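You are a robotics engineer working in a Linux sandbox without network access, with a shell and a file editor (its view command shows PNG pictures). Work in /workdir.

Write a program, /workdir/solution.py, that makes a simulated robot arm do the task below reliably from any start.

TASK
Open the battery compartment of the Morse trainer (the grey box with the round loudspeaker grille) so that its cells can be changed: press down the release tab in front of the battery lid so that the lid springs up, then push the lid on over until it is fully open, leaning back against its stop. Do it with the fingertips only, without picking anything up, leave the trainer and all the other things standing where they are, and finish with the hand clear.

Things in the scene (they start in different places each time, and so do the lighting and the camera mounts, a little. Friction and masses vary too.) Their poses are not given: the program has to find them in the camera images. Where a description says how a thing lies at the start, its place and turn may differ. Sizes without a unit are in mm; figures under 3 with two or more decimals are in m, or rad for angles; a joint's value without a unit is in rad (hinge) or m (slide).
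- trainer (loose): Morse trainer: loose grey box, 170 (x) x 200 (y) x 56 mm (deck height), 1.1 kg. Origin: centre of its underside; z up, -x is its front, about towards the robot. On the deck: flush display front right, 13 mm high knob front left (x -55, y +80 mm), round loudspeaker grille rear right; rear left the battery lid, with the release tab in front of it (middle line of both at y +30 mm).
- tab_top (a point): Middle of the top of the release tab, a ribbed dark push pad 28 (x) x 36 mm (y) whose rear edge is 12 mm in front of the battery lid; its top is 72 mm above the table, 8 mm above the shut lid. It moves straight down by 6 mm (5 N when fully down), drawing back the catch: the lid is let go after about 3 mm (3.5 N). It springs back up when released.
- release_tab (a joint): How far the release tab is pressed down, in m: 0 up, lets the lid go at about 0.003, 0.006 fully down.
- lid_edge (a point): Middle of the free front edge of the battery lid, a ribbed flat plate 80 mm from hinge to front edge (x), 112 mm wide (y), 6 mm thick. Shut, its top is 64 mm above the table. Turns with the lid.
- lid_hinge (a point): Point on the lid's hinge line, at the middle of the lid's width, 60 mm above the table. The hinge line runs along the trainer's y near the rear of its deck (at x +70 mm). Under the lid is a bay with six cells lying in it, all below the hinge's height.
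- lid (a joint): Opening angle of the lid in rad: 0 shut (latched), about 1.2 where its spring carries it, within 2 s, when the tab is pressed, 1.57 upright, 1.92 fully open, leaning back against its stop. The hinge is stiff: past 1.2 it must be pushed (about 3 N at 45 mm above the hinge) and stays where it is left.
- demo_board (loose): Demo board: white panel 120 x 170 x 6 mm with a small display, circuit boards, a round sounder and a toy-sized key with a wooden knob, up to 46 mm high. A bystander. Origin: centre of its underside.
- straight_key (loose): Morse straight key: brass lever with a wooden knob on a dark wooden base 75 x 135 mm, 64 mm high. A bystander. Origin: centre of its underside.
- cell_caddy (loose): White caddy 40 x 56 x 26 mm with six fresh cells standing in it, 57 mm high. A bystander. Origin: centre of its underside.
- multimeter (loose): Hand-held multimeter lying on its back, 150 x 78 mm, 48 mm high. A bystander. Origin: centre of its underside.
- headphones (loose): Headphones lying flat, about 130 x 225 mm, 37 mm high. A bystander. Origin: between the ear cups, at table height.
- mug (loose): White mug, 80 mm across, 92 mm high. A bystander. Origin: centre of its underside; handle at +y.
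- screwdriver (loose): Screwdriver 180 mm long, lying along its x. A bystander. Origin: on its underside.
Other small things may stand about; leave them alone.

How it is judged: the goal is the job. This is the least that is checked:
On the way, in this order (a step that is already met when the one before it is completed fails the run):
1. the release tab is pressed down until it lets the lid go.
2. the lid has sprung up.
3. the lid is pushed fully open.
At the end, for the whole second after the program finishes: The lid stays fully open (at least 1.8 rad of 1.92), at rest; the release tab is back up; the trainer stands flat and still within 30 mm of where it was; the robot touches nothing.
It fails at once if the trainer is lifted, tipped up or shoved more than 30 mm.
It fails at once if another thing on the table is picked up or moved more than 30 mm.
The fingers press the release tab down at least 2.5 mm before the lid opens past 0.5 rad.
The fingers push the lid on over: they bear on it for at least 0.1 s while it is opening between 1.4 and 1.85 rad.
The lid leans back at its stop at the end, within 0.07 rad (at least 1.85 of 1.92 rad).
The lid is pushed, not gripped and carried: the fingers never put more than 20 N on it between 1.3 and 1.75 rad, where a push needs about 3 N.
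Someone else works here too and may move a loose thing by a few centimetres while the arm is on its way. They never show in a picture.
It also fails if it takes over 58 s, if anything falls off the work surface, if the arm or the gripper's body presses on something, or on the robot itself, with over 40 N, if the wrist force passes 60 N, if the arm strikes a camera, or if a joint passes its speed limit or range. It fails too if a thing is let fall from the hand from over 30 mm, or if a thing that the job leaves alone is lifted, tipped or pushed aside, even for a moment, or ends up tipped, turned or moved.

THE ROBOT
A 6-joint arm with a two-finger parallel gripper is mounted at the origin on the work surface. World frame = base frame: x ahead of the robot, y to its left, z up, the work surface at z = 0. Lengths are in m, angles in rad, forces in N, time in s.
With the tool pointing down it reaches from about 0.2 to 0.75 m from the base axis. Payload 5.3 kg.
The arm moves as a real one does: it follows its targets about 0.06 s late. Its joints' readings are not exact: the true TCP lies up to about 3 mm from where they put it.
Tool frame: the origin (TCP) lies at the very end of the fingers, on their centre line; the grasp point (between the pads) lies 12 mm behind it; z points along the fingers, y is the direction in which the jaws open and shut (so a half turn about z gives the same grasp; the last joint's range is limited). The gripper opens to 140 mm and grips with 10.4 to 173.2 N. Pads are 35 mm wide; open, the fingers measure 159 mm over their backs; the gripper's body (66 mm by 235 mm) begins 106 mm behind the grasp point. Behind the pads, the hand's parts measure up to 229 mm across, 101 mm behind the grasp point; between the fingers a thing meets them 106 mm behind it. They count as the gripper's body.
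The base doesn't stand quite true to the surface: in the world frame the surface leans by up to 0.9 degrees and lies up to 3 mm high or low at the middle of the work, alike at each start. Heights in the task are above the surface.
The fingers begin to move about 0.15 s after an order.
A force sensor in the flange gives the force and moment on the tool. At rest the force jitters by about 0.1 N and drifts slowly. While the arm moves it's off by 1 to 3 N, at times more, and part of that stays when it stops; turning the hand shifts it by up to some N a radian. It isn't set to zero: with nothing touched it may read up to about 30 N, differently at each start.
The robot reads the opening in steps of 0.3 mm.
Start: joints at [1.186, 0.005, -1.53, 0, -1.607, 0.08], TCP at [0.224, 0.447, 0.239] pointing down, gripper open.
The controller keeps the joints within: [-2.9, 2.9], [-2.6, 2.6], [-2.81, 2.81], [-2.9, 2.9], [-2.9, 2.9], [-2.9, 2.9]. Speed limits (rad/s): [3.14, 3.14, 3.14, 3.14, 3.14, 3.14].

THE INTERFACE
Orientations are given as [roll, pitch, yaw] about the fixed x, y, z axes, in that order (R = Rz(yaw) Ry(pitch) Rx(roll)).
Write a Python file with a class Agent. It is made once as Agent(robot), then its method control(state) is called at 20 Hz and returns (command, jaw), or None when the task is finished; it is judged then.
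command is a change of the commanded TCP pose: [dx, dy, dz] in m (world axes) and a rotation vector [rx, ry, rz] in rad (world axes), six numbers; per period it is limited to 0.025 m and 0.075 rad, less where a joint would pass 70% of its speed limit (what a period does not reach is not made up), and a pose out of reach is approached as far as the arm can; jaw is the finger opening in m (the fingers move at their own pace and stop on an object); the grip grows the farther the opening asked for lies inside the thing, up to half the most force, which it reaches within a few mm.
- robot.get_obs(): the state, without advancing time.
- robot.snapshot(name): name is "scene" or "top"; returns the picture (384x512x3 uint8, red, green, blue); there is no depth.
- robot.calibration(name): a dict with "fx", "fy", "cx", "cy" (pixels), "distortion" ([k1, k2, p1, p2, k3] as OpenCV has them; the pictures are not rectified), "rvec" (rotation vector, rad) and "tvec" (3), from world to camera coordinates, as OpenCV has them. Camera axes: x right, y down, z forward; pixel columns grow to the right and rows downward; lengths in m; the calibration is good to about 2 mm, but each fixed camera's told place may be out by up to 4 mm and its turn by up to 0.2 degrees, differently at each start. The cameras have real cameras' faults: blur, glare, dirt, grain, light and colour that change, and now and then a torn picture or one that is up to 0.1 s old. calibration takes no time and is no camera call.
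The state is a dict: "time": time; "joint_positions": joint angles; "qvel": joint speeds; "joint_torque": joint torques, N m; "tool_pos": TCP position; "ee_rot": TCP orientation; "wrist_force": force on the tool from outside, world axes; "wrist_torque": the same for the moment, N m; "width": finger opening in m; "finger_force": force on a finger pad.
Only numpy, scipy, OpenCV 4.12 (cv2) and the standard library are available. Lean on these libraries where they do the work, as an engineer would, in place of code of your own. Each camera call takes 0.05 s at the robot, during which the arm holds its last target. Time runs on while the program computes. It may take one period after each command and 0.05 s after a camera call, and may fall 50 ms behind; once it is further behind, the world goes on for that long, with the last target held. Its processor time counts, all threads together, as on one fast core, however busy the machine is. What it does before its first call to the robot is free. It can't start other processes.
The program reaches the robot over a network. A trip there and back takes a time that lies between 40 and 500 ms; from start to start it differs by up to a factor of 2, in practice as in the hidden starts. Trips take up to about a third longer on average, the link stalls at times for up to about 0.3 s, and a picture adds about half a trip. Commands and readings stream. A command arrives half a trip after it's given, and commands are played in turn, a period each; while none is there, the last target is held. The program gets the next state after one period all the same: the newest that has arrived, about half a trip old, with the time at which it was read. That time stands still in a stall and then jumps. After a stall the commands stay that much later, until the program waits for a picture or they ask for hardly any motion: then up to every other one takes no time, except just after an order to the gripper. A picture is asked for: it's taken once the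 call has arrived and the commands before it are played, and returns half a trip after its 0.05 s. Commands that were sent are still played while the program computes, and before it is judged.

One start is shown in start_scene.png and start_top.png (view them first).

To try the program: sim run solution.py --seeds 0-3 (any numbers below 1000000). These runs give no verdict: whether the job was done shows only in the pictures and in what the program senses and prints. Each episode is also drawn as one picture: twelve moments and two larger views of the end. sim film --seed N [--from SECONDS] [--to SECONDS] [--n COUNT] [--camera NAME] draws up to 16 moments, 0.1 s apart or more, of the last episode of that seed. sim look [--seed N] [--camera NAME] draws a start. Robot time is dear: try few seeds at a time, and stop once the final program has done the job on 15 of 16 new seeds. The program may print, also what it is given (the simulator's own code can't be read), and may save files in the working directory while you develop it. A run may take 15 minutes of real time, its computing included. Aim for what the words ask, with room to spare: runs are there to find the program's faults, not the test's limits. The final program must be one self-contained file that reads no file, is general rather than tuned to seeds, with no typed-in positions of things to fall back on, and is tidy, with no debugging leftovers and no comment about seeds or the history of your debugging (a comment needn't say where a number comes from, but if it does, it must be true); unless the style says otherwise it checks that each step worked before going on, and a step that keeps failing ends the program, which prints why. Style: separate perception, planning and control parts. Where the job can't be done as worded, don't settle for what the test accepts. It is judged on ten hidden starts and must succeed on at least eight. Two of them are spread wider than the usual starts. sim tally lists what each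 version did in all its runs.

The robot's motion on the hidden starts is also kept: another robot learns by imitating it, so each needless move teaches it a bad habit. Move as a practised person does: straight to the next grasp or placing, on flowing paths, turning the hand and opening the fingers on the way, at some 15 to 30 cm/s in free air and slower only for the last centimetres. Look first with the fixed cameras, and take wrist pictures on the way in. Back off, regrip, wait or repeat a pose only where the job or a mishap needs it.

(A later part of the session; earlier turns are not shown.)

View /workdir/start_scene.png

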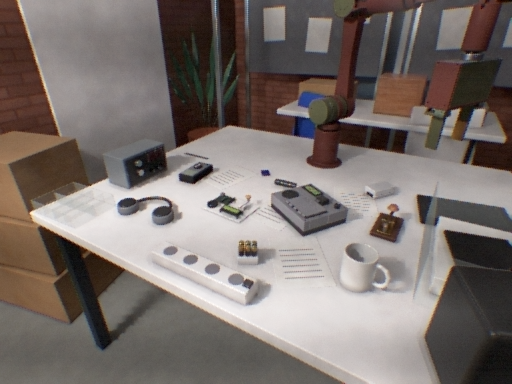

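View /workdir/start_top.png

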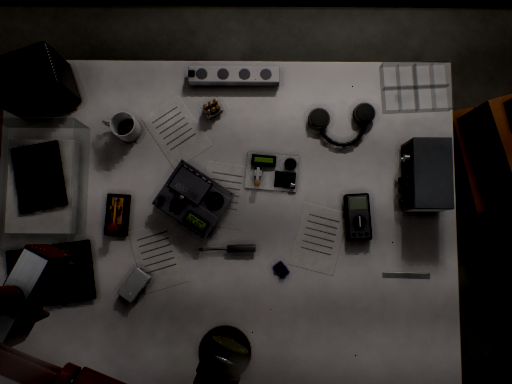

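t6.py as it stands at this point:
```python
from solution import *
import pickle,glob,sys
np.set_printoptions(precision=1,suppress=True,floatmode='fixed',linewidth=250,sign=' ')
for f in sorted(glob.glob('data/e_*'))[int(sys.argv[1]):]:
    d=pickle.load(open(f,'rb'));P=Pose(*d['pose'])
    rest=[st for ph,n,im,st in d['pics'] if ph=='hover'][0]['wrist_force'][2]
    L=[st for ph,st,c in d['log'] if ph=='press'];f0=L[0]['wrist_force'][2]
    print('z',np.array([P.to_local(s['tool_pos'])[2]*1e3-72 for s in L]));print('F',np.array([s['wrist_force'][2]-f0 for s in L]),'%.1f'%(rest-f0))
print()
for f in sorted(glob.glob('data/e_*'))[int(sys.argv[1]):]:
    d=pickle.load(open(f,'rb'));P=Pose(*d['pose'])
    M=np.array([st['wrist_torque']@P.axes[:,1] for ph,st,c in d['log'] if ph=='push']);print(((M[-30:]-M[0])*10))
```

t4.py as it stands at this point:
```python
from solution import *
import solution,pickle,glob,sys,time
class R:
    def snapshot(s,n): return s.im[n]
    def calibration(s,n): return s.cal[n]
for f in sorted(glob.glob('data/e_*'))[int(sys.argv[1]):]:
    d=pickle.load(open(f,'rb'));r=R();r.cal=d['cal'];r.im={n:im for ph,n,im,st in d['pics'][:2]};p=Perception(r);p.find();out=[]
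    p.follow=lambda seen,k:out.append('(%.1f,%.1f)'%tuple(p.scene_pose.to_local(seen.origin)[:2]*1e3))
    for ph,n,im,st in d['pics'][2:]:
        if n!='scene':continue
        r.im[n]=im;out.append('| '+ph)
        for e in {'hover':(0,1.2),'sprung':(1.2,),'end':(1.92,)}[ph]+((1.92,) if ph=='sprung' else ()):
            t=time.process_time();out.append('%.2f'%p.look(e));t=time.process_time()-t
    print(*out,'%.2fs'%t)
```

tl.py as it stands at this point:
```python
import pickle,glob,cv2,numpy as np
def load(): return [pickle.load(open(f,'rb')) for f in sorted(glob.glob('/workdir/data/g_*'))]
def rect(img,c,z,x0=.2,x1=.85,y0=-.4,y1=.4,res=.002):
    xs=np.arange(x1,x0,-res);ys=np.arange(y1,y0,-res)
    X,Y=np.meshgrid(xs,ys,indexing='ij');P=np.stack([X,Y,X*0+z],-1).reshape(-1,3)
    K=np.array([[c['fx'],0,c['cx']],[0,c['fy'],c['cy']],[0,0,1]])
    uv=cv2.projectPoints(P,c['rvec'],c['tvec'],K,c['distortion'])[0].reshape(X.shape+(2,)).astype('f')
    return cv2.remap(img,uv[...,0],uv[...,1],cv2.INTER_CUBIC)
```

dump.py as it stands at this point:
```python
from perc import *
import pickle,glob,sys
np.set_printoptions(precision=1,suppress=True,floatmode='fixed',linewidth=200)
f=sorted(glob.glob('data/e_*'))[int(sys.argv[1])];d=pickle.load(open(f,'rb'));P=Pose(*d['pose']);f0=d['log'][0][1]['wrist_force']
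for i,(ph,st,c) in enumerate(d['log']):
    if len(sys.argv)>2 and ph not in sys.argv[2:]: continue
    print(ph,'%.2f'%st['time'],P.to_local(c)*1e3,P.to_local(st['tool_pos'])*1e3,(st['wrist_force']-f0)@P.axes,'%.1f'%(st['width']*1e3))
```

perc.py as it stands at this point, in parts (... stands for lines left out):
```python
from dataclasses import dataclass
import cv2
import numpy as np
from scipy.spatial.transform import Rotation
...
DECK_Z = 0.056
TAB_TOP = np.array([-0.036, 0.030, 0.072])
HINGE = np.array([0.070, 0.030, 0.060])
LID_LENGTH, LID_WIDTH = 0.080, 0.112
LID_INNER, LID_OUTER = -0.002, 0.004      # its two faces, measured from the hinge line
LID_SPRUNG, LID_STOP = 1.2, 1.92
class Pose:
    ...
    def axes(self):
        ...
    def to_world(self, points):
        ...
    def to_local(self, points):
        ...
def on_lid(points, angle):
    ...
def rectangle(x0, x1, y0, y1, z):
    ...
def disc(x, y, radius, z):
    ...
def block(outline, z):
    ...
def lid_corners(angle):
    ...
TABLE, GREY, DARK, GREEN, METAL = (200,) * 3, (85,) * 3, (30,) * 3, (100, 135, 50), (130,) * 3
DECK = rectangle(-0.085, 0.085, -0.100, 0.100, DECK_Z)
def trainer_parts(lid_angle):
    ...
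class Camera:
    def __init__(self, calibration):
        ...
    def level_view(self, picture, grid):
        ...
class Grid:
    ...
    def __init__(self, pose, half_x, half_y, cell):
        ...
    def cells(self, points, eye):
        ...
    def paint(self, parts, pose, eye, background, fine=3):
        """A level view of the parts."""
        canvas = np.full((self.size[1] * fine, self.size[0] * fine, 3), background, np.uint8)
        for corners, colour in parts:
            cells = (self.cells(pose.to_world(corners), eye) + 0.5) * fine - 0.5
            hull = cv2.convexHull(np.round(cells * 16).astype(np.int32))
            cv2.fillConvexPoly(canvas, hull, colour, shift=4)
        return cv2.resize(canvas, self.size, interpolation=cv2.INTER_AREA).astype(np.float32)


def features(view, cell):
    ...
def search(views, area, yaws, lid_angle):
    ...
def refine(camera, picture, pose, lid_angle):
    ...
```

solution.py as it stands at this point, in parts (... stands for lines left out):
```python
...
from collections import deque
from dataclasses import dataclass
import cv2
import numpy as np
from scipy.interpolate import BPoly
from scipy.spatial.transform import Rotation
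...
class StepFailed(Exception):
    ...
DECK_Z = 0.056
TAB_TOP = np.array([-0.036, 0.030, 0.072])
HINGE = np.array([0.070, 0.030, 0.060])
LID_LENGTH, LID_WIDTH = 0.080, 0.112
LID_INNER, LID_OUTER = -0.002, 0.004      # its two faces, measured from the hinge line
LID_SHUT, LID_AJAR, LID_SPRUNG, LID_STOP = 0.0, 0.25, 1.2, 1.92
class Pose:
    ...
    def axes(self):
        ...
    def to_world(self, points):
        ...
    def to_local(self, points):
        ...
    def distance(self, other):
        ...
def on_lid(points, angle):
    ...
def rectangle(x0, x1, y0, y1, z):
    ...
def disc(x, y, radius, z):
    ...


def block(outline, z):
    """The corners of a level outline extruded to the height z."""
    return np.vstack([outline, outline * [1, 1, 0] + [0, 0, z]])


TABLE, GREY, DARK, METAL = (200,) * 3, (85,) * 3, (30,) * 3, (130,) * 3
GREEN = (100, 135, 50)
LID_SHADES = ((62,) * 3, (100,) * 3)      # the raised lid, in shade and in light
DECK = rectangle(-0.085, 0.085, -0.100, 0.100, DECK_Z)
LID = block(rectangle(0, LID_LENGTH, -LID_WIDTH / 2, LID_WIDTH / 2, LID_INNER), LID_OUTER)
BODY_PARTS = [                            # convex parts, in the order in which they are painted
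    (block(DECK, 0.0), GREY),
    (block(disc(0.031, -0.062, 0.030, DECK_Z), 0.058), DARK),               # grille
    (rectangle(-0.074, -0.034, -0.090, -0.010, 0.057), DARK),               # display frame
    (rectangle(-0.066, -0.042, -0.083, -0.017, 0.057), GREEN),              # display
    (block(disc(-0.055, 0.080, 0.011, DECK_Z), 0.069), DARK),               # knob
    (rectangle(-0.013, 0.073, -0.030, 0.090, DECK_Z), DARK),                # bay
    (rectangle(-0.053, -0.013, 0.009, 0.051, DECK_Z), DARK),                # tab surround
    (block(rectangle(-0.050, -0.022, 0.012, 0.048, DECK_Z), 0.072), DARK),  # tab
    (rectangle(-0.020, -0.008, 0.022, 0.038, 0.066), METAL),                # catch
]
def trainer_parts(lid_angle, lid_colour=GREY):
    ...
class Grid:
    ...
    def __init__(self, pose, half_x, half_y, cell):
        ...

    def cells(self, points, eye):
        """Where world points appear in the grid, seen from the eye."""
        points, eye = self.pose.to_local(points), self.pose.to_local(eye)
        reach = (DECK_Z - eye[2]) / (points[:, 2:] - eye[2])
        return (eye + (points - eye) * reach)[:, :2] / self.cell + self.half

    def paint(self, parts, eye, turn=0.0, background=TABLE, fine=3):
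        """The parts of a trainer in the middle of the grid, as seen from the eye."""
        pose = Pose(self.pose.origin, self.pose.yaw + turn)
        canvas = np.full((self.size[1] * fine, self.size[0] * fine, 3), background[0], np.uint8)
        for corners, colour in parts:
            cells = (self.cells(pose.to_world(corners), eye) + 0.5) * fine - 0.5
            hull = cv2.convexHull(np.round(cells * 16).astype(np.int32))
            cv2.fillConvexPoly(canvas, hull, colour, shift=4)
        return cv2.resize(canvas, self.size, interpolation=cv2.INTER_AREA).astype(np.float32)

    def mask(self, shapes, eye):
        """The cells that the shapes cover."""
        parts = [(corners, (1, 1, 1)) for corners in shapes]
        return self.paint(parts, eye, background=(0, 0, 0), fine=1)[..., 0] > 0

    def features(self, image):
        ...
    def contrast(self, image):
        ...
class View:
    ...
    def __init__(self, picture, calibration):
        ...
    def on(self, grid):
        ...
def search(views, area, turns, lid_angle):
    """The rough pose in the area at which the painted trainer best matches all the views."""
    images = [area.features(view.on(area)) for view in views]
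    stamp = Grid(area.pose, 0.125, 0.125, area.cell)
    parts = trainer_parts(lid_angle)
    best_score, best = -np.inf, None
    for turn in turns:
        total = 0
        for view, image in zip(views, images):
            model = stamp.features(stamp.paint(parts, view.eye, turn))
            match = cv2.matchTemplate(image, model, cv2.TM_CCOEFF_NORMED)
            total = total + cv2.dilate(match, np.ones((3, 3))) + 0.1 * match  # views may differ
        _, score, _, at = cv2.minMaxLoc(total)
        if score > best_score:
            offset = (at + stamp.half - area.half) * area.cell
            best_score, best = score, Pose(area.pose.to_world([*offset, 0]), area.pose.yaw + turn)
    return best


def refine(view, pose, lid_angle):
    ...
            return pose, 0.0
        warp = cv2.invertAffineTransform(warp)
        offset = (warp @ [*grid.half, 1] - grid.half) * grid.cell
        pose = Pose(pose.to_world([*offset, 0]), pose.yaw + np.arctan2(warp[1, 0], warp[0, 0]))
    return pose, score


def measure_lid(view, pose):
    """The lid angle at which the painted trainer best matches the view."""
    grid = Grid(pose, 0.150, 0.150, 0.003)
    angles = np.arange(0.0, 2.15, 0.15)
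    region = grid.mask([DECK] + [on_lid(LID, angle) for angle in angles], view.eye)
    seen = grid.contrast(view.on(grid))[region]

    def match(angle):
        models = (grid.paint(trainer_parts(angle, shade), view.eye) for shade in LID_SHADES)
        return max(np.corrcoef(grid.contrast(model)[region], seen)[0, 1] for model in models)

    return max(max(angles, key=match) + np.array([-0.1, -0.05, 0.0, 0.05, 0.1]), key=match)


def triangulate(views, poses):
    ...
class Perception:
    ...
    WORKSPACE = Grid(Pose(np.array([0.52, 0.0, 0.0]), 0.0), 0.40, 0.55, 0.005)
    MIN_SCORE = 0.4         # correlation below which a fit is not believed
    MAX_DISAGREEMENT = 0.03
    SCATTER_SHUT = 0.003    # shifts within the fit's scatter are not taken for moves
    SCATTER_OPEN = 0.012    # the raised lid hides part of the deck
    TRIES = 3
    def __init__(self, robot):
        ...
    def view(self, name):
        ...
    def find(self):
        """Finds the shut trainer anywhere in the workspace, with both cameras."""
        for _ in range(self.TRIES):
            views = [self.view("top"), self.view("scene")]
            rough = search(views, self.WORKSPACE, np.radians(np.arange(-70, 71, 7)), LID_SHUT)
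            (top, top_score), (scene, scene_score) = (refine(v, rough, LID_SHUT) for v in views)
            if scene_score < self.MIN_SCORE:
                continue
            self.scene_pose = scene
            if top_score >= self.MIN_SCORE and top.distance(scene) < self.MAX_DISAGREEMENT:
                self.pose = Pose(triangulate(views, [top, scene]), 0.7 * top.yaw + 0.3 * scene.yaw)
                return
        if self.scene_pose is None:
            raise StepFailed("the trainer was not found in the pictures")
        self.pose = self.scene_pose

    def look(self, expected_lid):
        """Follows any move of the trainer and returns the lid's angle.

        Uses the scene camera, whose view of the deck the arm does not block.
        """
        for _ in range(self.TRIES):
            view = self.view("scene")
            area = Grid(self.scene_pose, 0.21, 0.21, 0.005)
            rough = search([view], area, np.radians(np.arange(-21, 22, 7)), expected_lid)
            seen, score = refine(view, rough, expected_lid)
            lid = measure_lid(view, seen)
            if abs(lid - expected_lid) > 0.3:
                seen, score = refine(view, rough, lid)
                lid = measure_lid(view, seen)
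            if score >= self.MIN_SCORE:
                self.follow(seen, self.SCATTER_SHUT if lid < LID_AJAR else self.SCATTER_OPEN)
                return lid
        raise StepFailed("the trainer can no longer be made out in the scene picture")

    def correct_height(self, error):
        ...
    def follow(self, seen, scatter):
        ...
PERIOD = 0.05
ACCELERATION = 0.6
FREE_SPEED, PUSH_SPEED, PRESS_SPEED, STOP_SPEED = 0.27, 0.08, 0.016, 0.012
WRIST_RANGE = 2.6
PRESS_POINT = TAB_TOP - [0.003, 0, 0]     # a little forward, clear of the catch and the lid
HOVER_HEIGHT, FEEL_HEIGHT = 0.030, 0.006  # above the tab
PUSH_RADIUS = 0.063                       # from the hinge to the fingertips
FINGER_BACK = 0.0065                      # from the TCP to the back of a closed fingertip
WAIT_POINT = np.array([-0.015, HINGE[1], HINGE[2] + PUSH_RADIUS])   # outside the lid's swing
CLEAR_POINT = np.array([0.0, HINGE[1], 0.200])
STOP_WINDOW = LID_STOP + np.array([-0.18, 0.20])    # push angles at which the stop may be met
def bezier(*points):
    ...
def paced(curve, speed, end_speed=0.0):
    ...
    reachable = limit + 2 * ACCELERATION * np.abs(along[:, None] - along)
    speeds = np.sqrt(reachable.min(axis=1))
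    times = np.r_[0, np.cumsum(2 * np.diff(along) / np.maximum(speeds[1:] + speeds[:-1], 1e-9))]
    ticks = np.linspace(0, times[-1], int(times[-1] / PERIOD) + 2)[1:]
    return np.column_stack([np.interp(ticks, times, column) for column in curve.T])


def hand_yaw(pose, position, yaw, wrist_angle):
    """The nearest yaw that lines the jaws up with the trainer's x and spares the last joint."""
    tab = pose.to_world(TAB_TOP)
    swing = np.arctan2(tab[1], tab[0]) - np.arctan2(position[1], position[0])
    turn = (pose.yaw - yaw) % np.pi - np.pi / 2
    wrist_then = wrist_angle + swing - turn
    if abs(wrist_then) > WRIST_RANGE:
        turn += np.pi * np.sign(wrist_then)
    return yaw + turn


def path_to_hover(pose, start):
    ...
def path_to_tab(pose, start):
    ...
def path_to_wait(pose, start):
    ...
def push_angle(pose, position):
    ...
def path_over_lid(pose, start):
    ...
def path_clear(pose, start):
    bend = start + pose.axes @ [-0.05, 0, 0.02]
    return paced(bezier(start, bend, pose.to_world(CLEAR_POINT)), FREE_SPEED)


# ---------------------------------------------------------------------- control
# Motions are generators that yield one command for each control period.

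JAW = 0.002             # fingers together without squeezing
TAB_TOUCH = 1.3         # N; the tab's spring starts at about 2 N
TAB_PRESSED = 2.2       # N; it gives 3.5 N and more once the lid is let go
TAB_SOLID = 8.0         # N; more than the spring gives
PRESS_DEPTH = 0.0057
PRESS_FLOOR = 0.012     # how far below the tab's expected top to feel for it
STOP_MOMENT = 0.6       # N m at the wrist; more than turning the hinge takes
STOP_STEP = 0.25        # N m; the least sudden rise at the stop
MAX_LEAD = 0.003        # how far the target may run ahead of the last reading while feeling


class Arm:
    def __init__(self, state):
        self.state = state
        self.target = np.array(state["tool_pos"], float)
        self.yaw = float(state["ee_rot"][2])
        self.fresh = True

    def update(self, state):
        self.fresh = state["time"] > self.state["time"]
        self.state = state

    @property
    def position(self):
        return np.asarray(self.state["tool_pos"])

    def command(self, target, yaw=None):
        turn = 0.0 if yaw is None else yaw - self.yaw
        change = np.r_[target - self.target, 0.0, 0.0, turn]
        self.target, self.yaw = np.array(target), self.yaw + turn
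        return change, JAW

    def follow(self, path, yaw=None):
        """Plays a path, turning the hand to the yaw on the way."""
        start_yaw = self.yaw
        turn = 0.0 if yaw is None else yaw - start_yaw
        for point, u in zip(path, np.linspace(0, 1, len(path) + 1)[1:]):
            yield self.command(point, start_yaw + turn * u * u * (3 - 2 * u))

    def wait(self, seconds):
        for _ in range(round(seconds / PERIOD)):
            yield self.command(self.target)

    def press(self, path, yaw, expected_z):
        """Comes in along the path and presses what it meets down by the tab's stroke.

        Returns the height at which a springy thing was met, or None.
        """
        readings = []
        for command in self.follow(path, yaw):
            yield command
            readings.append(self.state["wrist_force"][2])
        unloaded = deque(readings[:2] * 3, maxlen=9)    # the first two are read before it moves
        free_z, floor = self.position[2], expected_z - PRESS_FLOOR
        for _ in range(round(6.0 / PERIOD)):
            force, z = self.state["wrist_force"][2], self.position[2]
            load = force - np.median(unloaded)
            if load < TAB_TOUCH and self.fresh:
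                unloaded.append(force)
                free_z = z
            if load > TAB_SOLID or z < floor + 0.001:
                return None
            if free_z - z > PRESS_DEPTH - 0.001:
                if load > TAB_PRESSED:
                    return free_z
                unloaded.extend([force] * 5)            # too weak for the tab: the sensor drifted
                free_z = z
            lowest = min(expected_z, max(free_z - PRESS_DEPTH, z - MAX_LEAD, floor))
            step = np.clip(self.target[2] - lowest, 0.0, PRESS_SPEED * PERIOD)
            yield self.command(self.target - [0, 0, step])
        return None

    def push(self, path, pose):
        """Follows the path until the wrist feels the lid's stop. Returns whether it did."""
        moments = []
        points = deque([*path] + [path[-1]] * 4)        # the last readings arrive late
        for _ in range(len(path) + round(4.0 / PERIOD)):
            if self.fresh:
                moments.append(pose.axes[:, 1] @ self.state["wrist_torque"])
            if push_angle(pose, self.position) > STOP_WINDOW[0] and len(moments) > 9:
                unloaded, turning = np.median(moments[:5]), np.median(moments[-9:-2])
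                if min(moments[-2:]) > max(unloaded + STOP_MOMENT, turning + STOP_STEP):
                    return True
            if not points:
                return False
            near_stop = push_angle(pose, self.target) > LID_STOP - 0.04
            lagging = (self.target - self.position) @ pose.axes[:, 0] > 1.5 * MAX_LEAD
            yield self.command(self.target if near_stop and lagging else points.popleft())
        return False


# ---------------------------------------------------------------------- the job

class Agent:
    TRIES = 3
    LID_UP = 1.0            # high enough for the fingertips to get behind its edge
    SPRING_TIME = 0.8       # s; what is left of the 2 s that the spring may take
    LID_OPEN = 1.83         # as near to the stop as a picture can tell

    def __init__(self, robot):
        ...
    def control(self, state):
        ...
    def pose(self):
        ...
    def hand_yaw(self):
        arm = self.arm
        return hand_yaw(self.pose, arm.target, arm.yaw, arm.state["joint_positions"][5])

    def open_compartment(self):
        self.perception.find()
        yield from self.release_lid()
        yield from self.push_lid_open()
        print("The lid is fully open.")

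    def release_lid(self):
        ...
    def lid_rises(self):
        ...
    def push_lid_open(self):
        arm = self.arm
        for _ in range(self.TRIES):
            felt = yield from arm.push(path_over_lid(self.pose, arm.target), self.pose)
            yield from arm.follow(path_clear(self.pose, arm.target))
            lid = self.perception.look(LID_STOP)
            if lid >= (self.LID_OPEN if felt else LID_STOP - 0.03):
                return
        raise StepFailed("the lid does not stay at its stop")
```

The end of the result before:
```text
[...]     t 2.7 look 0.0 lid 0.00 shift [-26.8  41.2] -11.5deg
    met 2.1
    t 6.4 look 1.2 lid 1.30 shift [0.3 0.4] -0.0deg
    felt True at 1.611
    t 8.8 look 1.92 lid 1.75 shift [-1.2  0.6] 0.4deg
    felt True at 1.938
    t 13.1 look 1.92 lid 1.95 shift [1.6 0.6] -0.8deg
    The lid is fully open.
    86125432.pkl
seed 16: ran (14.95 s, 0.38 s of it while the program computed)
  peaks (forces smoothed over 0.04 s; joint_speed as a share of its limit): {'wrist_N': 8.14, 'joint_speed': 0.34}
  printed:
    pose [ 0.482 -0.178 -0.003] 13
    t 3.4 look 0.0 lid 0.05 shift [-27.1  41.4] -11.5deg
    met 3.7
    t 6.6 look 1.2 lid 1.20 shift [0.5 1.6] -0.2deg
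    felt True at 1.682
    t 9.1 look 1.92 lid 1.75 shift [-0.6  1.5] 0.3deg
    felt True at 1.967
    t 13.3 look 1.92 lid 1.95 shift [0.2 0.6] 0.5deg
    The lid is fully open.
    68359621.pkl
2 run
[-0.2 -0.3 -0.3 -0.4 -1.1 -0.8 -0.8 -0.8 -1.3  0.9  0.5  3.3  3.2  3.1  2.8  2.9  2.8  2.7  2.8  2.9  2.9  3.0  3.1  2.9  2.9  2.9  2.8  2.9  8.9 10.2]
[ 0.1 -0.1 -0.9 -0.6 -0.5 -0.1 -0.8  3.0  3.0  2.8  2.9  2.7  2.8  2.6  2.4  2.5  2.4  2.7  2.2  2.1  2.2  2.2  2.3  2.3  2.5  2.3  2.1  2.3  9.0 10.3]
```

```bash
cd /workdir; python3 - <<'E'
s=open('solution.py').read()
def rep(a,b):
    global s
    assert s.count(a)==1,a
    s=s.replace(a,b)
rep('''        print("The lid is fully open.")
''','')
rep('''            if lid >= (self.LID_OPEN if felt else LID_STOP - 0.03):
''','''            if lid >= (self.LID_OPEN if felt else self.LID_OPEN_UNFELT):
                print(f"The lid is open: about {lid:.2f} rad in the picture, "
                      f"stop {'felt' if felt else 'not felt'}.")
''')
rep("    LID_OPEN = 1.83         # as near to the stop as a picture can tell\n","    LID_OPEN = 1.83         # what the picture must show once the stop has been felt\n    LID_OPEN_UNFELT = 1.89  # and when it has not\n")
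rep("turn=0.0, background=TABLE, fine=3","turn=0.0, background=TABLE_GREY, fine=3")
rep("background[0], np.uint8","background, np.uint8")
rep("background=(0, 0, 0)","background=0")
rep("TABLE, GREY, DARK, METAL = (200,) * 3, (85,) * 3, (30,) * 3, (130,) * 3\nGREEN = (100, 135, 50)","TABLE_GREY = 200\nGREY, DARK, METAL, GREEN = (85,) * 3, (30,) * 3, (130,) * 3, (100, 135, 50)")
rep("        self.pose = self.scene_pose\n","        self.pose = self.scene_pose     # the top camera is of no use\n")
rep("MAX_LEAD = 0.003        # how far the target may run ahead of the last reading while feeling","PRESS_LEAD = 0.003      # how far the target may run ahead of the last reading while feeling\nPUSH_LEAD = 0.0045")
rep("z - MAX_LEAD","z - PRESS_LEAD");rep("1.5 * MAX_LEAD","PUSH_LEAD")
rep("def hand_yaw(pose,","def aligned_yaw(pose,");rep("return hand_yaw(self.pose","return aligned_yaw(self.pose")
rep("            if load > TAB_SOLID or z < floor + 0.001:","            if load > TAB_SOLID or z < floor + SETTLED:")
rep("PRESS_DEPTH - 0.001:","PRESS_DEPTH - SETTLED:")
rep("STOP_MOMENT = 0.6 ","SETTLED = 0.001         # near enough to a target height\nSTOP_MOMENT = 0.6 ")
open('solution.py','w').write(s)
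E
cat > t8.py <<'E'
from solution import *
import pickle,glob
S={}
for f in sorted(glob.glob('data/e_*')):
    d=pickle.load(open(f,'rb'));P=Pose(*d['pose']);P=Pose(P.origin*[1,1,0],P.yaw);seen=set()
    for ph,n,im,st in d['pics'][::-1]:
        if (n=='top' and ph) or (ph,n) in seen: continue
        seen.add((ph,n));S.setdefault((ph,n),[]).append(refine(View(im,d['cal'][n]),P,{'':0,'hover':0,'sprung':1.2,'end':1.92}[ph])[1])
for k,v in S.items():print(k,np.sort(v)[:6].round(2))
E
python3 t8.py; sed -n '/^# -* planning/,$p' solution.py; awk 'length>100' solution.py
```

```text
('end', 'scene') [0.   0.   0.57 0.65 0.66 0.66]
('sprung', 'scene') [0.58 0.63 0.64 0.64 0.64 0.64]
('hover', 'scene') [0.   0.   0.61 0.62 0.64 0.66]
('', 'scene') [0.   0.   0.63 0.63 0.67 0.68]
('', 'top') [0.56 0.68 0.73 0.76 0.77 0.78]
# --------------------------------------------------------------------- planning
# A path is an array with one world position of the TCP for each control period.

PERIOD = 0.05
ACCELERATION = 0.6
FREE_SPEED, PUSH_SPEED, PRESS_SPEED, STOP_SPEED = 0.27, 0.08, 0.016, 0.012
WRIST_RANGE = 2.6

PRESS_POINT = TAB_TOP - [0.003, 0, 0]     # a little forward, clear of the catch and the lid
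HOVER_HEIGHT, FEEL_HEIGHT = 0.030, 0.006  # above the tab
PUSH_RADIUS = 0.063                       # from the hinge to the fingertips
FINGER_BACK = 0.0065                      # from the TCP to the back of a closed fingertip
WAIT_POINT = np.array([-0.015, HINGE[1], HINGE[2] + PUSH_RADIUS])   # outside the lid's swing
CLEAR_POINT = np.array([0.0, HINGE[1], 0.200])
STOP_WINDOW = LID_STOP + np.array([-0.18, 0.20])    # push angles at which the stop may be met


def bezier(*points):
    return BPoly(np.array(points)[:, None, :], [0, 1])(np.linspace(0, 1, 200))


def paced(curve, speed, end_speed=0.0):
    """A path along the curve from rest, within the speed (one value, or one for each point)."""
    along = np.r_[0, np.cumsum(np.linalg.norm(np.diff(curve, axis=0), axis=1))]
    limit = np.full(len(curve), speed, float) ** 2
    limit[0], limit[-1] = 0.0, end_speed ** 2
    reachable = limit + 2 * ACCELERATION * np.abs(along[:, None] - along)
    speeds = np.sqrt(reachable.min(axis=1))
    times = np.r_[0, np.cumsum(2 * np.diff(along) / np.maximum(speeds[1:] + speeds[:-1], 1e-9))]
    ticks = np.linspace(0, times[-1], int(times[-1] / PERIOD) + 2)[1:]
    return np.column_stack([np.interp(ticks, times, column) for column in curve.T])


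def aligned_yaw(pose, position, yaw, wrist_angle):
    """The nearest yaw that lines the jaws up with the trainer's x and spares the last joint."""
    tab = pose.to_world(TAB_TOP)
    swing = np.arctan2(tab[1], tab[0]) - np.arctan2(position[1], position[0])
    turn = (pose.yaw - yaw) % np.pi - np.pi / 2
    wrist_then = wrist_angle + swing - turn
    if abs(wrist_then) > WRIST_RANGE:
        turn += np.pi * np.sign(wrist_then)
    return yaw + turn


def path_to_hover(pose, start):
    hover = pose.to_world(PRESS_POINT + [0, 0, HOVER_HEIGHT])
    bend = np.r_[hover[:2], hover[2] + 0.8 * max(start[2] - hover[2], 0.0)]
    return paced(bezier(start, bend, hover), FREE_SPEED)


def path_to_tab(pose, start):
    end = pose.to_world(PRESS_POINT + [0, 0, FEEL_HEIGHT])
    return paced(bezier(start, np.r_[end[:2], start[2]], end), PUSH_SPEED, PRESS_SPEED)


def path_to_wait(pose, start):
    end = pose.to_world(WAIT_POINT)
    return paced(bezier(start, np.r_[start[:2], end[2]], end), PUSH_SPEED)


def push_angle(pose, position):
    """The angle of a lid that leans back with the fingertips on it."""
    x, _, z = pose.to_local(position) + [FINGER_BACK, 0, 0] - HINGE
    return np.arctan2(z, -x) - np.arcsin(LID_INNER / np.hypot(x, z))


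def path_over_lid(pose, start):
    """Level up to the upright lid, then round the hinge, slowing down towards the stop."""
    angles = np.linspace(np.pi / 2, STOP_WINDOW[1], 100)
    arc = pose.to_world([on_lid([PUSH_RADIUS, 0, LID_INNER], a) - [FINGER_BACK, 0, 0]
                         for a in angles])
    bend = pose.to_world(WAIT_POINT + [0.015, 0, 0])
    lead_in = bezier(start, bend, bend, arc[0])[:-1]
    slowing = np.interp(angles, [angles[0], LID_STOP - 0.08], [0.7 * PUSH_SPEED, STOP_SPEED])
    speed = np.r_[np.full(len(lead_in), PUSH_SPEED), slowing]
    return paced(np.vstack([lead_in, arc]), speed, STOP_SPEED)


def path_clear(pose, start):
    bend = start + pose.axes @ [-0.05, 0, 0.02]
    return paced(bezier(start, bend, pose.to_world(CLEAR_POINT)), FREE_SPEED)


# ---------------------------------------------------------------------- control
# Motions are generators that yield one command for each control period.

JAW = 0.002             # fingers together without squeezing
TAB_TOUCH = 1.3         # N; the tab's spring starts at about 2 N
TAB_PRESSED = 2.2       # N; it gives 3.5 N and more once the lid is let go
TAB_SOLID = 8.0         # N; more than the spring gives
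PRESS_DEPTH = 0.0057
PRESS_FLOOR = 0.012     # how far below the tab's expected top to feel for it
SETTLED = 0.001         # near enough to a target height
STOP_MOMENT = 0.6       # N m at the wrist; more than turning the hinge takes
STOP_STEP = 0.25        # N m; the least sudden rise at the stop
PRESS_LEAD = 0.003      # how far the target may run ahead of the last reading while feeling
PUSH_LEAD = 0.0045


class Arm:
    def __init__(self, state):
        self.state = state
        self.target = np.array(state["tool_pos"], float)
        self.yaw = float(state["ee_rot"][2])
        self.fresh = True

    def update(self, state):
        self.fresh = state["time"] > self.state["time"]
        self.state = state

    @property
    def position(self):
        return np.asarray(self.state["tool_pos"])

    def command(self, target, yaw=None):
        turn = 0.0 if yaw is None else yaw - self.yaw
        change = np.r_[target - self.target, 0.0, 0.0, turn]
        self.target, self.yaw = np.array(target), self.yaw + turn
        return change, JAW

    def follow(self, path, yaw=None):
        """Plays a path, turning the hand to the yaw on the way."""
        start_yaw = self.yaw
        turn = 0.0 if yaw is None else yaw - start_yaw
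        for point, u in zip(path, np.linspace(0, 1, len(path) + 1)[1:]):
            yield self.command(point, start_yaw + turn * u * u * (3 - 2 * u))

    def wait(self, seconds):
        for _ in range(round(seconds / PERIOD)):
            yield self.command(self.target)

    def press(self, path, yaw, expected_z):
        """Comes in along the path and presses what it meets down by the tab's stroke.

        Returns the height at which a springy thing was met, or None.
        """
        readings = []
        for command in self.follow(path, yaw):
            yield command
            readings.append(self.state["wrist_force"][2])
        unloaded = deque(readings[:2] * 3, maxlen=9)    # the first two are read before it moves
        free_z, floor = self.position[2], expected_z - PRESS_FLOOR
        for _ in range(round(6.0 / PERIOD)):
            force, z = self.state["wrist_force"][2], self.position[2]
            load = force - np.median(unloaded)
            if load < TAB_TOUCH and self.fresh:
                unloaded.append(force)
                free_z = z
            if load > TAB_SOLID or z < floor + SETTLED:
                return None
            if free_z - z > PRESS_DEPTH - SETTLED:
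                if load > TAB_PRESSED:
                    return free_z
                unloaded.extend([force] * 5)            # too weak for the tab: the sensor drifted
                free_z = z
            lowest = min(expected_z, max(free_z - PRESS_DEPTH, z - PRESS_LEAD, floor))
            step = np.clip(self.target[2] - lowest, 0.0, PRESS_SPEED * PERIOD)
            yield self.command(self.target - [0, 0, step])
        return None

    def push(self, path, pose):
        """Follows the path until the wrist feels the lid's stop. Returns whether it did."""
        moments = []
        points = deque([*path] + [path[-1]] * 4)        # the last readings arrive late
        for _ in range(len(path) + round(4.0 / PERIOD)):
            if self.fresh:
                moments.append(pose.axes[:, 1] @ self.state["wrist_torque"])
            if push_angle(pose, self.position) > STOP_WINDOW[0] and len(moments) > 9:
                unloaded, turning = np.median(moments[:5]), np.median(moments[-9:-2])
                if min(moments[-2:]) > max(unloaded + STOP_MOMENT, turning + STOP_STEP):
                    return True
            if not points:
                return False
            near_stop = push_angle(pose, self.target) > LID_STOP - 0.04
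            lagging = (self.target - self.position) @ pose.axes[:, 0] > PUSH_LEAD
            yield self.command(self.target if near_stop and lagging else points.popleft())
        return False


# ---------------------------------------------------------------------- the job

class Agent:
    TRIES = 3
    LID_UP = 1.0            # high enough for the fingertips to get behind its edge
    SPRING_TIME = 0.8       # s; what is left of the 2 s that the spring may take
    LID_OPEN = 1.83         # what the picture must show once the stop has been felt
    LID_OPEN_UNFELT = 1.89  # and when it has not

    def __init__(self, robot):
        self.perception = Perception(robot)
        self.arm = None
        self.job = self.open_compartment()

    def control(self, state):
        if self.arm is None:
            self.arm = Arm(state)
        self.arm.update(state)
        try:
            return next(self.job, None)
        except StepFailed as failure:
            print(f"Stopped: {failure}.")
            return None

    @property
    def pose(self):
        return self.perception.pose

    def hand_yaw(self):
        arm = self.arm
        return aligned_yaw(self.pose, arm.target, arm.yaw, arm.state["joint_positions"][5])

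    def open_compartment(self):
        self.perception.find()
        yield from self.release_lid()
        yield from self.push_lid_open()

    def release_lid(self):
        arm = self.arm
        for _ in range(self.TRIES):
            yield from arm.follow(path_to_hover(self.pose, arm.target), self.hand_yaw())
            self.perception.look(LID_SHUT)
            tab_z = self.pose.to_world(TAB_TOP)[2]
            met_z = yield from arm.press(path_to_tab(self.pose, arm.target), self.hand_yaw(), tab_z)
            yield from arm.follow(path_to_wait(self.pose, arm.target))
            if (yield from self.lid_rises()):
                if met_z is not None:
                    self.perception.correct_height(met_z - tab_z)
                return
        raise StepFailed("the lid did not spring up when the tab was pressed")

    def lid_rises(self):
        """Whether the lid is up; a lid that is on its way is given time."""
        lid = self.perception.look(LID_SPRUNG)
        if lid < self.LID_UP:
            yield from self.arm.wait(self.SPRING_TIME if lid > LID_AJAR else 0.0)
            lid = self.perception.look(LID_SPRUNG)
        if LID_AJAR < lid < LID_SPRUNG / 2:
            raise StepFailed("the lid was let go but stays low")
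        return lid > LID_AJAR

    def push_lid_open(self):
        arm = self.arm
        for _ in range(self.TRIES):
            felt = yield from arm.push(path_over_lid(self.pose, arm.target), self.pose)
            yield from arm.follow(path_clear(self.pose, arm.target))
            lid = self.perception.look(LID_STOP)
            if lid >= (self.LID_OPEN if felt else self.LID_OPEN_UNFELT):
                print(f"The lid is open: about {lid:.2f} rad in the picture, "
                      f"stop {'felt' if felt else 'not felt'}.")
                return
        raise StepFailed("the lid does not stay at its stop")
```

```bash
cd /workdir; python3 - <<'E'
s=open('solution.py').read()
def rep(a,b):
    global s
    assert s.count(a)==1,a
    s=s.replace(a,b)
rep('''            (top, top_score), (scene, scene_score) = (refine(v, rough, LID_SHUT) for v in views)
''','''            (top, top_score), (scene, scene_score) = (
                fit_near(view, rough, LID_SHUT, reach=0.025, turn=7) for view in views)
''')
rep('''            area = Grid(self.scene_pose, 0.21, 0.21, 0.005)
            rough = search([view], area, np.radians(np.arange(-21, 22, 7)), expected_lid)
            seen, score = refine(view, rough, expected_lid)
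''','''            seen, score = fit_near(view, self.scene_pose, expected_lid, reach=0.085, turn=21)
''')
rep("seen, score = refine(view, rough, lid)","seen, score = fit_near(view, self.scene_pose, lid, reach=0.085, turn=21)")
rep('''def measure_lid(''','''def fit_near(view, pose, lid_angle, reach, turn):
    """The best fit within reach (m) and turn (degrees) of a pose, with its correlation."""
    area = Grid(pose, STAMP + reach, STAMP + reach, 0.005)
    rough = search([view], area, np.radians(np.arange(-turn, turn + 1, 7)), lid_angle)
    return refine(view, rough, lid_angle)


def measure_lid(''')
rep("Grid(area.pose, 0.125, 0.125, area.cell)","Grid(area.pose, STAMP, STAMP, area.cell)")
rep("DECK = rectangle(","STAMP = 0.125                             # half the side of the patch that is searched for\nDECK = rectangle(")
rep("SETTLED = 0.001 ","SETTLED = 0.0013")
rep("                if met_z is not None:\n","                if met_z is not None:\n")
open('solution.py','w').write(s)
E
python3 t6.py -6 | head -12 | cut -c100-; python3 t4.py 0
python3 - <<'E'
from solution import *
from tl import load
class R:
    def snapshot(s,n): s.k+=1;return s.im[n]
    def calibration(s,n): return s.cal[n]
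for d in load():
  out=[]
  for a in (0,.5,-.5):   # turn the world frame about the workspace centre to mimic wider starts
    r=R();r.k=0;r.im=dict(d['img'][:2]);r.cal={};T=Pose(np.zeros(3),a).axes;c0=np.array([.52,0,0])
    for n,c in d['cal'].items():
        M=cv2.Rodrigues(c['rvec'])[0];r.cal[n]=dict(c,rvec=cv2.Rodrigues(M@T.T)[0],tvec=c['tvec']+M@(c0-T.T@c0))
    p=Perception(r);p.find();out+=[((T.T@(p.pose.origin-c0)+c0)*1e3).round(1),round(np.degrees(p.pose.yaw-a),1),r.k]
  print(*out)
E
```

```text
4.1  2.5  1.8  1.4  0.9  0.5  0.0 -0.4 -0.9 -1.3 -1.9 -2.3 -2.6 -3.0 -3.3 -3.5 -3.6 -3.6 -3.6 -3.6 -3.6 -3.6 -3.6 -3.6 -3.6 -3.6 -3.9 -4.2 -4.5 -4.6

1.5 -0.5 -0.0 -0.2 -0.5 -0.3 -0.6  1.6  2.2  2.4  2.9  3.2  3.5  3.5  2.4  3.5  3.2  3.2  3.0  3.1  3.2  3.0  3.1  3.1  3.3  3.2  3.7  3.5  3.4  3.6

2.3  1.4  0.9  0.5  0.0 -0.4 -1.0 -1.4 -2.0 -2.5 -2.8 -3.2 -3.5 -3.7 -3.6 -3.7 -3.7 -3.7 -3.9 -4.3 -4.5 -4.7 -4.8]
1.1 -0.2  0.2  0.3  0.5  2.3  2.2  2.4  3.2  3.4  3.1  3.7  3.5  4.1  4.1  4.3  4.2  4.8  4.7  4.4  4.4  4.3  4.6] -0.7
4.3  3.1  1.9  0.7 -0.3 -1.4 -2.1 -2.6 -3.3 -4.2 -5.0 -5.8 -5.9 26.6 26.8 26.4 25.2 22.7 20.2 18.1 15.2 11.1  8.1  6.0  4.6  3.5  2.3  1.1  0.0 -1.0

0.0 -0.1  0.5 -0.3 -0.3 -0.8 -1.3 -0.7 -0.4 -0.1  0.6  4.4 12.6 -0.7 -0.0 -0.6 -0.7 -0.5 -0.1 -1.0  0.4  0.1 -0.7 -0.8 -0.3 -0.1 -0.2 -0.3 -0.0  2.4

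6.2  5.1  3.9  2.8  1.6  0.6 -0.3 -0.8 -1.1 -1.9 -2.8 -3.3 -3.9 -4.7 -5.5 -6.2 -6.8 -7.6 -8.2 -8.7 -8.9 28.5 28.6 28.5 27.6 25.8 23.4 20.8 17.7 14.0

| hover (0.4,0.0) 0.05 (0.9,0.6) 0.05 | sprung (1.0,1.3) 1.20 (0.2,1.6) 1.20 | sprung (1.9,-0.2) 1.25 (-0.4,0.9) 1.30 | end (7.0,1.3) 1.95 0.06s
| hover (0.3,0.0) 0.05 (0.8,0.9) 0.05 | sprung (0.3,1.2) 1.20 (-0.1,1.6) 1.20 | sprung (1.1,0.3) 1.25 (0.1,1.7) 1.30 | end (6.2,1.5) 1.95 0.05s
| hover (0.0,-0.0) 0.05 (0.3,0.1) 0.05 | sprung (0.6,0.1) 1.30 (0.0,0.4) 1.35 | sprung (0.7,-0.2) 1.40 (0.2,-0.1) 1.40 | end (9.4,1.6) 2.00 0.05s
| hover (0.3,0.1) 0.00 (0.3,0.1) 0.00 | sprung (0.9,1.2) 1.20 (0.9,1.3) 1.20 | end (0.4,0.7) 1.90 0.05s
| hover (0.4,0.3) 0.00 (0.8,0.4) 0.00 | sprung (2.0,3.5) 1.50 (2.0,3.8) 1.50 | end (1.2,1.1) 1.90 0.07s
| hover (-0.3,-0.2) 0.05 (0.0,0.4) 0.05 | sprung (0.6,2.1) 1.10 (-1.6,7.3) 1.20 | end (0.1,1.4) 2.05 0.05s
| hover (0.2,0.0) 0.05 (0.6,0.2) 0.05 | sprung (0.3,1.5) 1.10 (0.3,1.5) 1.10 | end (1.5,1.2) 1.90 0.06s
| hover (0.3,0.0) 0.00 (0.3,0.0) 0.00 | sprung (-0.4,1.3) 1.50 (-0.4,1.3) 1.50 | end (1.3,0.7) 1.90 0.06s
| hover (0.2,0.0) 0.00 (0.2,0.0) 0.00 | sprung (0.4,0.5) 1.30 (0.3,0.5) 1.30 | end (1.3,-0.5) 1.95 0.05s
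| hover (0.4,0.1) 0.05 (0.8,0.7) 0.05 | sprung (-0.2,2.9) 1.05 (0.5,2.1) 1.05 | end (1.0,0.8) 1.95 0.06s
| hover (0.4,0.1) 0.05 (0.7,0.5) 0.05 | sprung (0.1,1.0) 1.15 (-0.3,1.4) 1.15 | end (1.2,0.8) 1.95 0.05s
| hover (0.5,0.0) 0.05 (0.9,0.9) 0.05 | sprung (-0.5,2.1) 1.05 (0.1,1.0) 1.00 | end (1.0,0.4) 1.90 0.05s
| hover (0.3,0.1) 0.05 (0.7,1.1) 0.05 | sprung (-0.7,2.2) 1.15 (-0.7,2.2) 1.15 | end (2.0,2.8) 2.00 0.06s
| hover (0.2,0.0) 0.05 (0.7,0.7) 0.05 | sprung (0.6,2.6) 1.10 (1.6,1.7) 1.05 | end (3.1,1.2) 1.95 0.05s
| hover (0.3,-0.0) 0.05 (0.8,0.6) 0.05 | sprung (0.7,2.5) 1.15 (-0.1,4.2) 1.25 | end (0.2,0.9) 1.95 0.05s
| hover (0.6,0.1) 0.00 (0.6,0.1) 0.00 | sprung (0.9,0.4) 1.30 (0.5,0.9) 1.30 | end (-0.9,1.0) 1.75 | end (-0.6,0.4) 1.85 0.05s
| hover (0.5,0.4) 0.05 (0.8,0.8) 0.05 | sprung (1.0,1.9) 1.20 (-0.4,3.8) 1.25 | end (-0.2,1.9) 1.70 | end (-0.9,1.7) 1.80 | end (-1.0,1.0) 1.85 0.06s
| hover (0.3,-0.0) 0.00 (0.3,-0.0) 0.00 | sprung (0.3,-0.0) 0.00 (0.3,-0.0) 0.00 | sprung (0.1,-0.1) 0.00 (0.1,-0.1) 0.00 | hover (0.2,-0.0) 0.00 (0.2,-0.0) 0.00 | sprung (-0.6,0.1) 1.05 (-0.6,0.1) 1.05 | end (-0.5,0.9) 1.70 | end (0.2,0.6) 1.95 0.05s
| hover (0.1,0.1) 0.05 (0.5,1.2) 0.05 | sprung (0.2,0.9) 0.05 (0.2,0.9) 0.05 | sprung (0.3,1.1) 0.05 (0.3,1.1) 0.05 | hover (0.1,0.2) 0.05 (0.6,1.2) 0.05 | sprung (-1.1,0.6) 1.10 (-0.3,-0.2) 1.10 | end (-1.4,0.9) 1.80 | end (2.8,1.8) 1.95 0.06s
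| hover (0.6,0.1) 0.00 (0.6,0.1) 0.00 | sprung (0.9,0.4) 1.30 (0.5,0.9) 1.30 | end (-0.7,0.6) 1.75 | end (2.1,0.6) 1.95 0.06s
| hover (0.5,0.4) 0.05 (0.8,0.8) 0.05 | sprung (1.0,1.9) 1.20 (-0.4,3.8) 1.25 | end (-0.1,1.8) 1.75 | end (0.7,0.9) 1.95 0.05s
[ 618.  -139.9   -1. ] 11.6 2 [ 618.  -139.9   -1. ] 11.6 2 [ 618.  -139.9   -0.9] 11.6 2
[521.2 162.    2.6] -24.8 2 [521.2 162.    2.6] -24.8 2 [521.2 162.    2.6] -24.8 2
[466.8 154.8   2.9] -17.3 2 [466.8 154.8   2.9] -17.3 2 [466.8 154.8   2.9] -17.3 2
[ 5.587e+02 -9.110e+01 -4.000e-01] 9.1 2 [ 5.587e+02 -9.110e+01 -4.000e-01] 9.1 2 [ 5.587e+02 -9.110e+01 -4.000e-01] 9.1 2
[ 560.9 -182.3    0.8] 5.3 2 [ 560.9 -182.3    0.8] 5.3 2 [ 560.9 -182.3    0.8] 5.3 2
[508.1 206.5   3. ] 2.2 2 [508.1 206.5   3. ] 2.2 2 [508.1 206.5   3. ] 2.2 2
[515.5 102.    1.5] 9.0 2 [515.5 102.    1.5] 9.1 2 [515.5 102.    1.5] 9.0 2
[ 446.9 -195.2    0.9] -2.2 2 [ 446.9 -195.2    0.9] -2.3 2 [ 446.9 -195.2    0.9] -2.3 2
[ 535.1 -103.6    1.4] 26.7 2 [ 535.1 -103.6    1.4] 26.7 2 [ 535.1 -103.6    1.4] 26.7 2
[4.923e+02 1.342e+02 4.000e-01] -15.6 2 [4.923e+02 1.341e+02 4.000e-01] -15.6 2 [4.923e+02 1.341e+02 4.000e-01] -15.6 2
[533.4 246.   -0. ] 8.5 2 [533.4 246.   -0. ] 8.5 2 [ 5.334e+02  2.460e+02 -1.000e-01] 8.5 2
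[494.6  87.1   0.7] -15.9 2 [494.6  87.1   0.7] -15.9 2 [494.6  87.1   0.7] -15.9 2
```

```bash
cd /workdir; python3 dump.py -6 press held | head -75; python3 dump.py -2 press | tail -32
```

```text
press 2.92 [-10.1 -12.8  99.9] [ -9.6 -12.6 101.4] [-2.5  0.0  1.0] 2.0
press 2.98 [-11.3 -11.1  99.8] [ -9.6 -12.6 101.2] [-2.5  0.1  1.3] 2.0
press 3.02 [-13.1  -8.3  99.8] [ -9.6 -12.6 101.1] [-1.6  0.1  2.4] 2.0
press 3.08 [-15.3  -5.2  99.6] [-10.0 -12.7 100.5] [-1.2 -2.4  1.4] 2.0
press 3.12 [-17.4  -2.0  99.4] [-11.5 -11.7  99.4] [-2.2 -1.0  0.7] 2.0
press 3.17 [-19.5   1.1  99.1] [-13.8  -9.3  97.8] [-2.2 -1.4  0.7] 2.0
press 3.23 [-21.6   4.2  98.6] [-16.3  -6.5  96.1] [-2.6  0.8 -0.6] 2.0
press 3.27 [-23.7   7.4  98.0] [-18.8  -3.4  95.0] [-3.0  0.3 -0.3] 2.0
press 3.33 [-25.8  10.5  97.3] [-20.9  -0.3  94.3] [-3.0 -0.6  1.0] 2.0
press 3.38 [-27.9  13.5  96.3] [-23.1   2.8  93.6] [-2.6  0.5  0.6] 2.0
press 3.43 [-29.9  16.5  95.2] [-25.5   6.4  92.8] [-2.3  1.0  1.4] 2.0
press 3.47 [-31.9  19.5  93.7] [-26.9   8.5  92.2] [-2.7  0.5  1.4] 2.0
press 3.52 [-33.8  22.2  91.9] [-29.3  12.0  91.0] [-3.2 -0.5  0.4] 2.0
press 3.58 [-35.5  24.8  89.6] [-31.2  15.0  89.7] [-2.8  0.4  0.5] 2.0
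press 3.62 [-37.0  27.0  86.9] [-33.2  17.8  88.1] [-2.7  0.4  1.8] 2.0
press 3.67 [-38.1  28.6  83.6] [-34.9  20.5  86.1] [-3.4  0.3  0.3] 2.0
press 3.73 [-38.8  29.6  80.1] [-36.6  22.9  83.7] [-3.5  1.4  1.5] 2.0
press 3.77 [-39.0  30.0  77.3] [-37.8  24.9  81.0] [-2.9  0.5  0.8] 2.0
press 3.83 [-39.0  30.0  75.9] [-38.7  26.6  78.3] [-3.5  0.9  0.6] 2.0
press 3.88 [-39.0  30.0  75.1] [-39.0  27.7  76.1] [-2.4  1.0 -0.4] 2.0
press 3.92 [-39.0  30.0  74.3] [-39.2  28.3  74.5] [-2.1  0.5  0.5] 2.0
press 3.98 [-39.0  30.0  73.5] [-39.2  28.7  73.8] [-2.3  0.5  1.0] 2.0
press 4.03 [-39.0  30.0  72.7] [-39.1  29.0  73.4] [-2.6  0.7  0.8] 2.0
press 4.08 [-39.0  30.0  71.9] [-39.0  29.3  72.9] [-2.7  0.6  0.6] 2.0
press 4.12 [-39.0  30.0  71.1] [-38.9  29.6  72.5] [-2.1  0.2  0.7] 2.0
press 4.17 [-39.0  30.0  70.3] [-38.9  29.8  72.0] [-2.5  0.3  0.4] 2.0
press 4.22 [-39.0  30.0  69.5] [-38.9  29.9  71.6] [-2.5 -1.4  2.6] 2.0
press 4.28 [-39.0  30.0  68.7] [-38.9  29.9  71.1] [-3.1 -2.6  3.3] 2.0
press 4.32 [-39.0  30.0  68.1] [-38.9  29.9  70.7] [-3.3 -3.1  3.5] 2.0
press 4.38 [-39.0  30.0  67.7] [-38.8  30.0  70.1] [-3.3 -2.7  4.0] 2.0
press 4.42 [-39.0  30.0  67.1] [-38.8  30.0  69.7] [-3.7 -3.4  4.2] 2.0
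press 4.47 [-39.0  30.0  66.7] [-38.8  30.1  69.4] [-4.0 -2.9  4.6] 2.0
press 4.53 [-39.0  30.0  66.4] [-38.7  30.2  69.0] [-4.3 -3.1  4.5] 2.0
press 4.58 [-39.0  30.0  66.3] [-38.6  30.3  68.7] [-4.3 -2.5  3.5] 2.0
press 4.62 [-39.0  30.0  66.3] [-38.6  30.4  68.5] [-4.0 -2.5  4.5] 2.0
press 4.67 [-39.0  30.0  66.3] [-38.5  30.4  68.4] [-4.3 -2.7  4.2] 2.0
press 4.72 [-39.0  30.0  66.3] [-38.5  30.5  68.4] [-4.2 -2.3  4.2] 2.0
press 4.78 [-39.0  30.0  66.3] [-38.5  30.5  68.4] [-4.1 -2.7  4.1] 2.0
press 4.83 [-39.0  30.0  66.3] [-38.5  30.5  68.4] [-4.2 -2.4  4.1] 2.0
press 4.88 [-39.0  30.0  66.3] [-38.5  30.5  68.4] [-4.1 -2.5  4.3] 2.0
press 4.92 [-39.0  30.0  66.3] [-38.5  30.5  68.4] [-4.2 -2.5  4.0] 2.0
press 4.97 [-39.0  30.0  66.3] [-38.5  30.5  68.4] [-4.3 -2.4  4.1] 2.0
press 5.03 [-39.0  30.0  66.3] [-38.5  30.5  68.4] [-4.2 -2.6  4.1] 2.0
press 5.08 [-39.0  30.0  66.3] [-38.5  30.5  68.4] [-3.8 -2.7  4.3] 2.0
press 5.12 [-39.0  30.0  66.3] [-38.5  30.4  68.4] [-4.0 -2.5  4.2] 2.0
press 5.17 [-39.0  30.0  66.3] [-38.5  30.5  68.1] [-2.9 -2.4  4.8] 2.0
press 5.22 [-39.0  30.0  66.3] [-38.5  30.5  67.8] [-3.7 -2.4  4.6] 2.0
press 5.28 [-39.0  30.0  66.3] [-38.5  30.5  67.5] [-3.6 -2.5  4.4] 2.0
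press 5.33 [-39.0  30.0  66.3] [-38.5  30.5  67.4] [-3.5 -2.1  4.6] 2.0
press 5.38 [-39.0  30.0  66.3] [-38.5  30.5  67.2] [-3.3 -2.0  4.7] 2.0
held 5.42 [-39.0  30.0  67.0] [-38.5  30.5  67.1] [-3.1 -2.0  5.0] 2.0
held 5.47 [-39.0  30.0  69.0] [-38.5  30.5  67.0] [-3.2 -1.5  5.0] 2.0
held 5.53 [-38.9  30.0  72.4] [-38.5  30.5  67.0] [-3.1 -1.7  5.1] 2.0
held 5.58 [-38.8  30.0  76.2] [-38.5  30.5  67.0] [-3.3 -1.2  5.2] 2.0
held 5.62 [-38.6  30.0  80.0] [-38.6  30.5  67.2] [ 0.1 -0.3  1.8] 2.0
held 5.67 [-38.3  30.0  83.9] [-38.7  30.4  68.7] [0.7 1.4 1.6] 2.0
held 5.72 [-37.8  30.0  87.6] [-39.4  30.1  72.0] [-1.2  1.0  0.2] 2.0
held 5.78 [-37.3  30.0  91.4] [-40.3  29.7  75.5] [-3.0 -0.3 -0.3] 2.0
held 5.83 [-36.6  30.0  95.2] [-40.1  29.7  79.8] [-3.5 -1.1 -0.2] 2.0
held 5.88 [-35.8  30.0  98.9] [-39.4  30.1  84.6] [-1.5 -0.3 -0.3] 2.0
held 5.92 [-34.7  30.0 102.6] [-38.4  30.6  89.4] [-2.0 -1.3 -0.3] 2.0
held 5.97 [-33.4  30.0 106.2] [-37.4  31.1  94.2] [-2.1  0.6 -0.1] 2.0
held 6.03 [-31.8  30.0 109.6] [-36.3  31.6  98.8] [-2.6  1.2  1.1] 2.0
held 6.08 [-29.8  30.0 112.9] [-35.1  32.1 103.2] [-2.9  2.0  0.7] 2.0
held 6.12 [-27.4  30.0 115.8] [-33.5  32.4 107.6] [-3.1  0.9  0.4] 2.0
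held 6.17 [-24.4  30.0 118.2] [-31.4  32.4 112.3] [-2.8  0.7  1.5] 2.0
held 6.22 [-21.0  30.0 119.9] [-29.1  32.4 116.6] [-2.5  0.6  2.7] 2.0
held 6.28 [-17.7  30.0 120.7] [-25.3  32.4 121.6] [-1.9 -0.0  3.9] 2.0
held 6.32 [-15.7  30.0 120.9] [-22.5  32.2 123.8] [-3.1  0.3  2.2] 2.0
held 6.38 [-15.0  30.0 120.9] [-18.4  31.9 125.2] [-2.4  0.3  2.6] 2.0
press 3.83 [-39.0  30.0  75.9] [-38.7  26.6  78.3] [-3.5  0.9  0.6] 2.0
press 3.88 [-39.0  30.0  75.1] [-39.0  27.7  76.1] [-2.4  1.0 -0.4] 2.0
press 3.92 [-39.0  30.0  74.3] [-39.2  28.3  74.5] [-2.1  0.5  0.5] 2.0
press 3.98 [-39.0  30.0  73.5] [-39.2  28.7  73.8] [-2.3  0.5  1.0] 2.0
press 4.03 [-39.0  30.0  72.7] [-39.1  29.0  73.4] [-2.6  0.7  0.8] 2.0
press 4.08 [-39.0  30.0  71.9] [-39.0  29.3  72.9] [-2.7  0.6  0.6] 2.0
press 4.12 [-39.0  30.0  71.1] [-38.9  29.6  72.5] [-2.1  0.2  0.7] 2.0
press 4.17 [-39.0  30.0  70.3] [-38.9  29.8  72.0] [-2.5  0.3  0.4] 2.0
press 4.22 [-39.0  30.0  69.5] [-38.9  29.9  71.6] [-2.5 -1.4  2.6] 2.0
press 4.28 [-39.0  30.0  68.7] [-38.9  29.9  71.1] [-3.1 -2.6  3.3] 2.0
press 4.32 [-39.0  30.0  68.1] [-38.9  29.9  70.7] [-3.3 -3.1  3.5] 2.0
press 4.38 [-39.0  30.0  67.7] [-38.8  30.0  70.1] [-3.3 -2.7  4.0] 2.0
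press 4.42 [-39.0  30.0  67.1] [-38.8  30.0  69.7] [-3.7 -3.4  4.2] 2.0
press 4.47 [-39.0  30.0  66.7] [-38.8  30.1  69.4] [-4.0 -2.9  4.6] 2.0
press 4.53 [-39.0  30.0  66.4] [-38.7  30.2  69.0] [-4.3 -3.1  4.5] 2.0
press 4.58 [-39.0  30.0  66.3] [-38.6  30.3  68.7] [-4.3 -2.5  3.5] 2.0
press 4.62 [-39.0  30.0  66.3] [-38.6  30.4  68.5] [-4.0 -2.5  4.5] 2.0
press 4.67 [-39.0  30.0  66.3] [-38.5  30.4  68.4] [-4.3 -2.7  4.2] 2.0
press 4.72 [-39.0  30.0  66.3] [-38.5  30.5  68.4] [-4.2 -2.3  4.2] 2.0
press 4.78 [-39.0  30.0  66.3] [-38.5  30.5  68.4] [-4.1 -2.7  4.1] 2.0
press 4.83 [-39.0  30.0  66.3] [-38.5  30.5  68.4] [-4.2 -2.4  4.1] 2.0
press 4.88 [-39.0  30.0  66.3] [-38.5  30.5  68.4] [-4.1 -2.5  4.3] 2.0
press 4.92 [-39.0  30.0  66.3] [-38.5  30.5  68.4] [-4.2 -2.5  4.0] 2.0
press 4.97 [-39.0  30.0  66.3] [-38.5  30.5  68.4] [-4.3 -2.4  4.1] 2.0
press 5.03 [-39.0  30.0  66.3] [-38.5  30.5  68.4] [-4.2 -2.6  4.1] 2.0
press 5.08 [-39.0  30.0  66.3] [-38.5  30.5  68.4] [-3.8 -2.7  4.3] 2.0
press 5.12 [-39.0  30.0  66.3] [-38.5  30.4  68.4] [-4.0 -2.5  4.2] 2.0
press 5.17 [-39.0  30.0  66.3] [-38.5  30.5  68.1] [-2.9 -2.4  4.8] 2.0
press 5.22 [-39.0  30.0  66.3] [-38.5  30.5  67.8] [-3.7 -2.4  4.6] 2.0
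press 5.28 [-39.0  30.0  66.3] [-38.5  30.5  67.5] [-3.6 -2.5  4.4] 2.0
press 5.33 [-39.0  30.0  66.3] [-38.5  30.5  67.4] [-3.5 -2.1  4.6] 2.0
press 5.38 [-39.0  30.0  66.3] [-38.5  30.5  67.2] [-3.3 -2.0  4.7] 2.0
```

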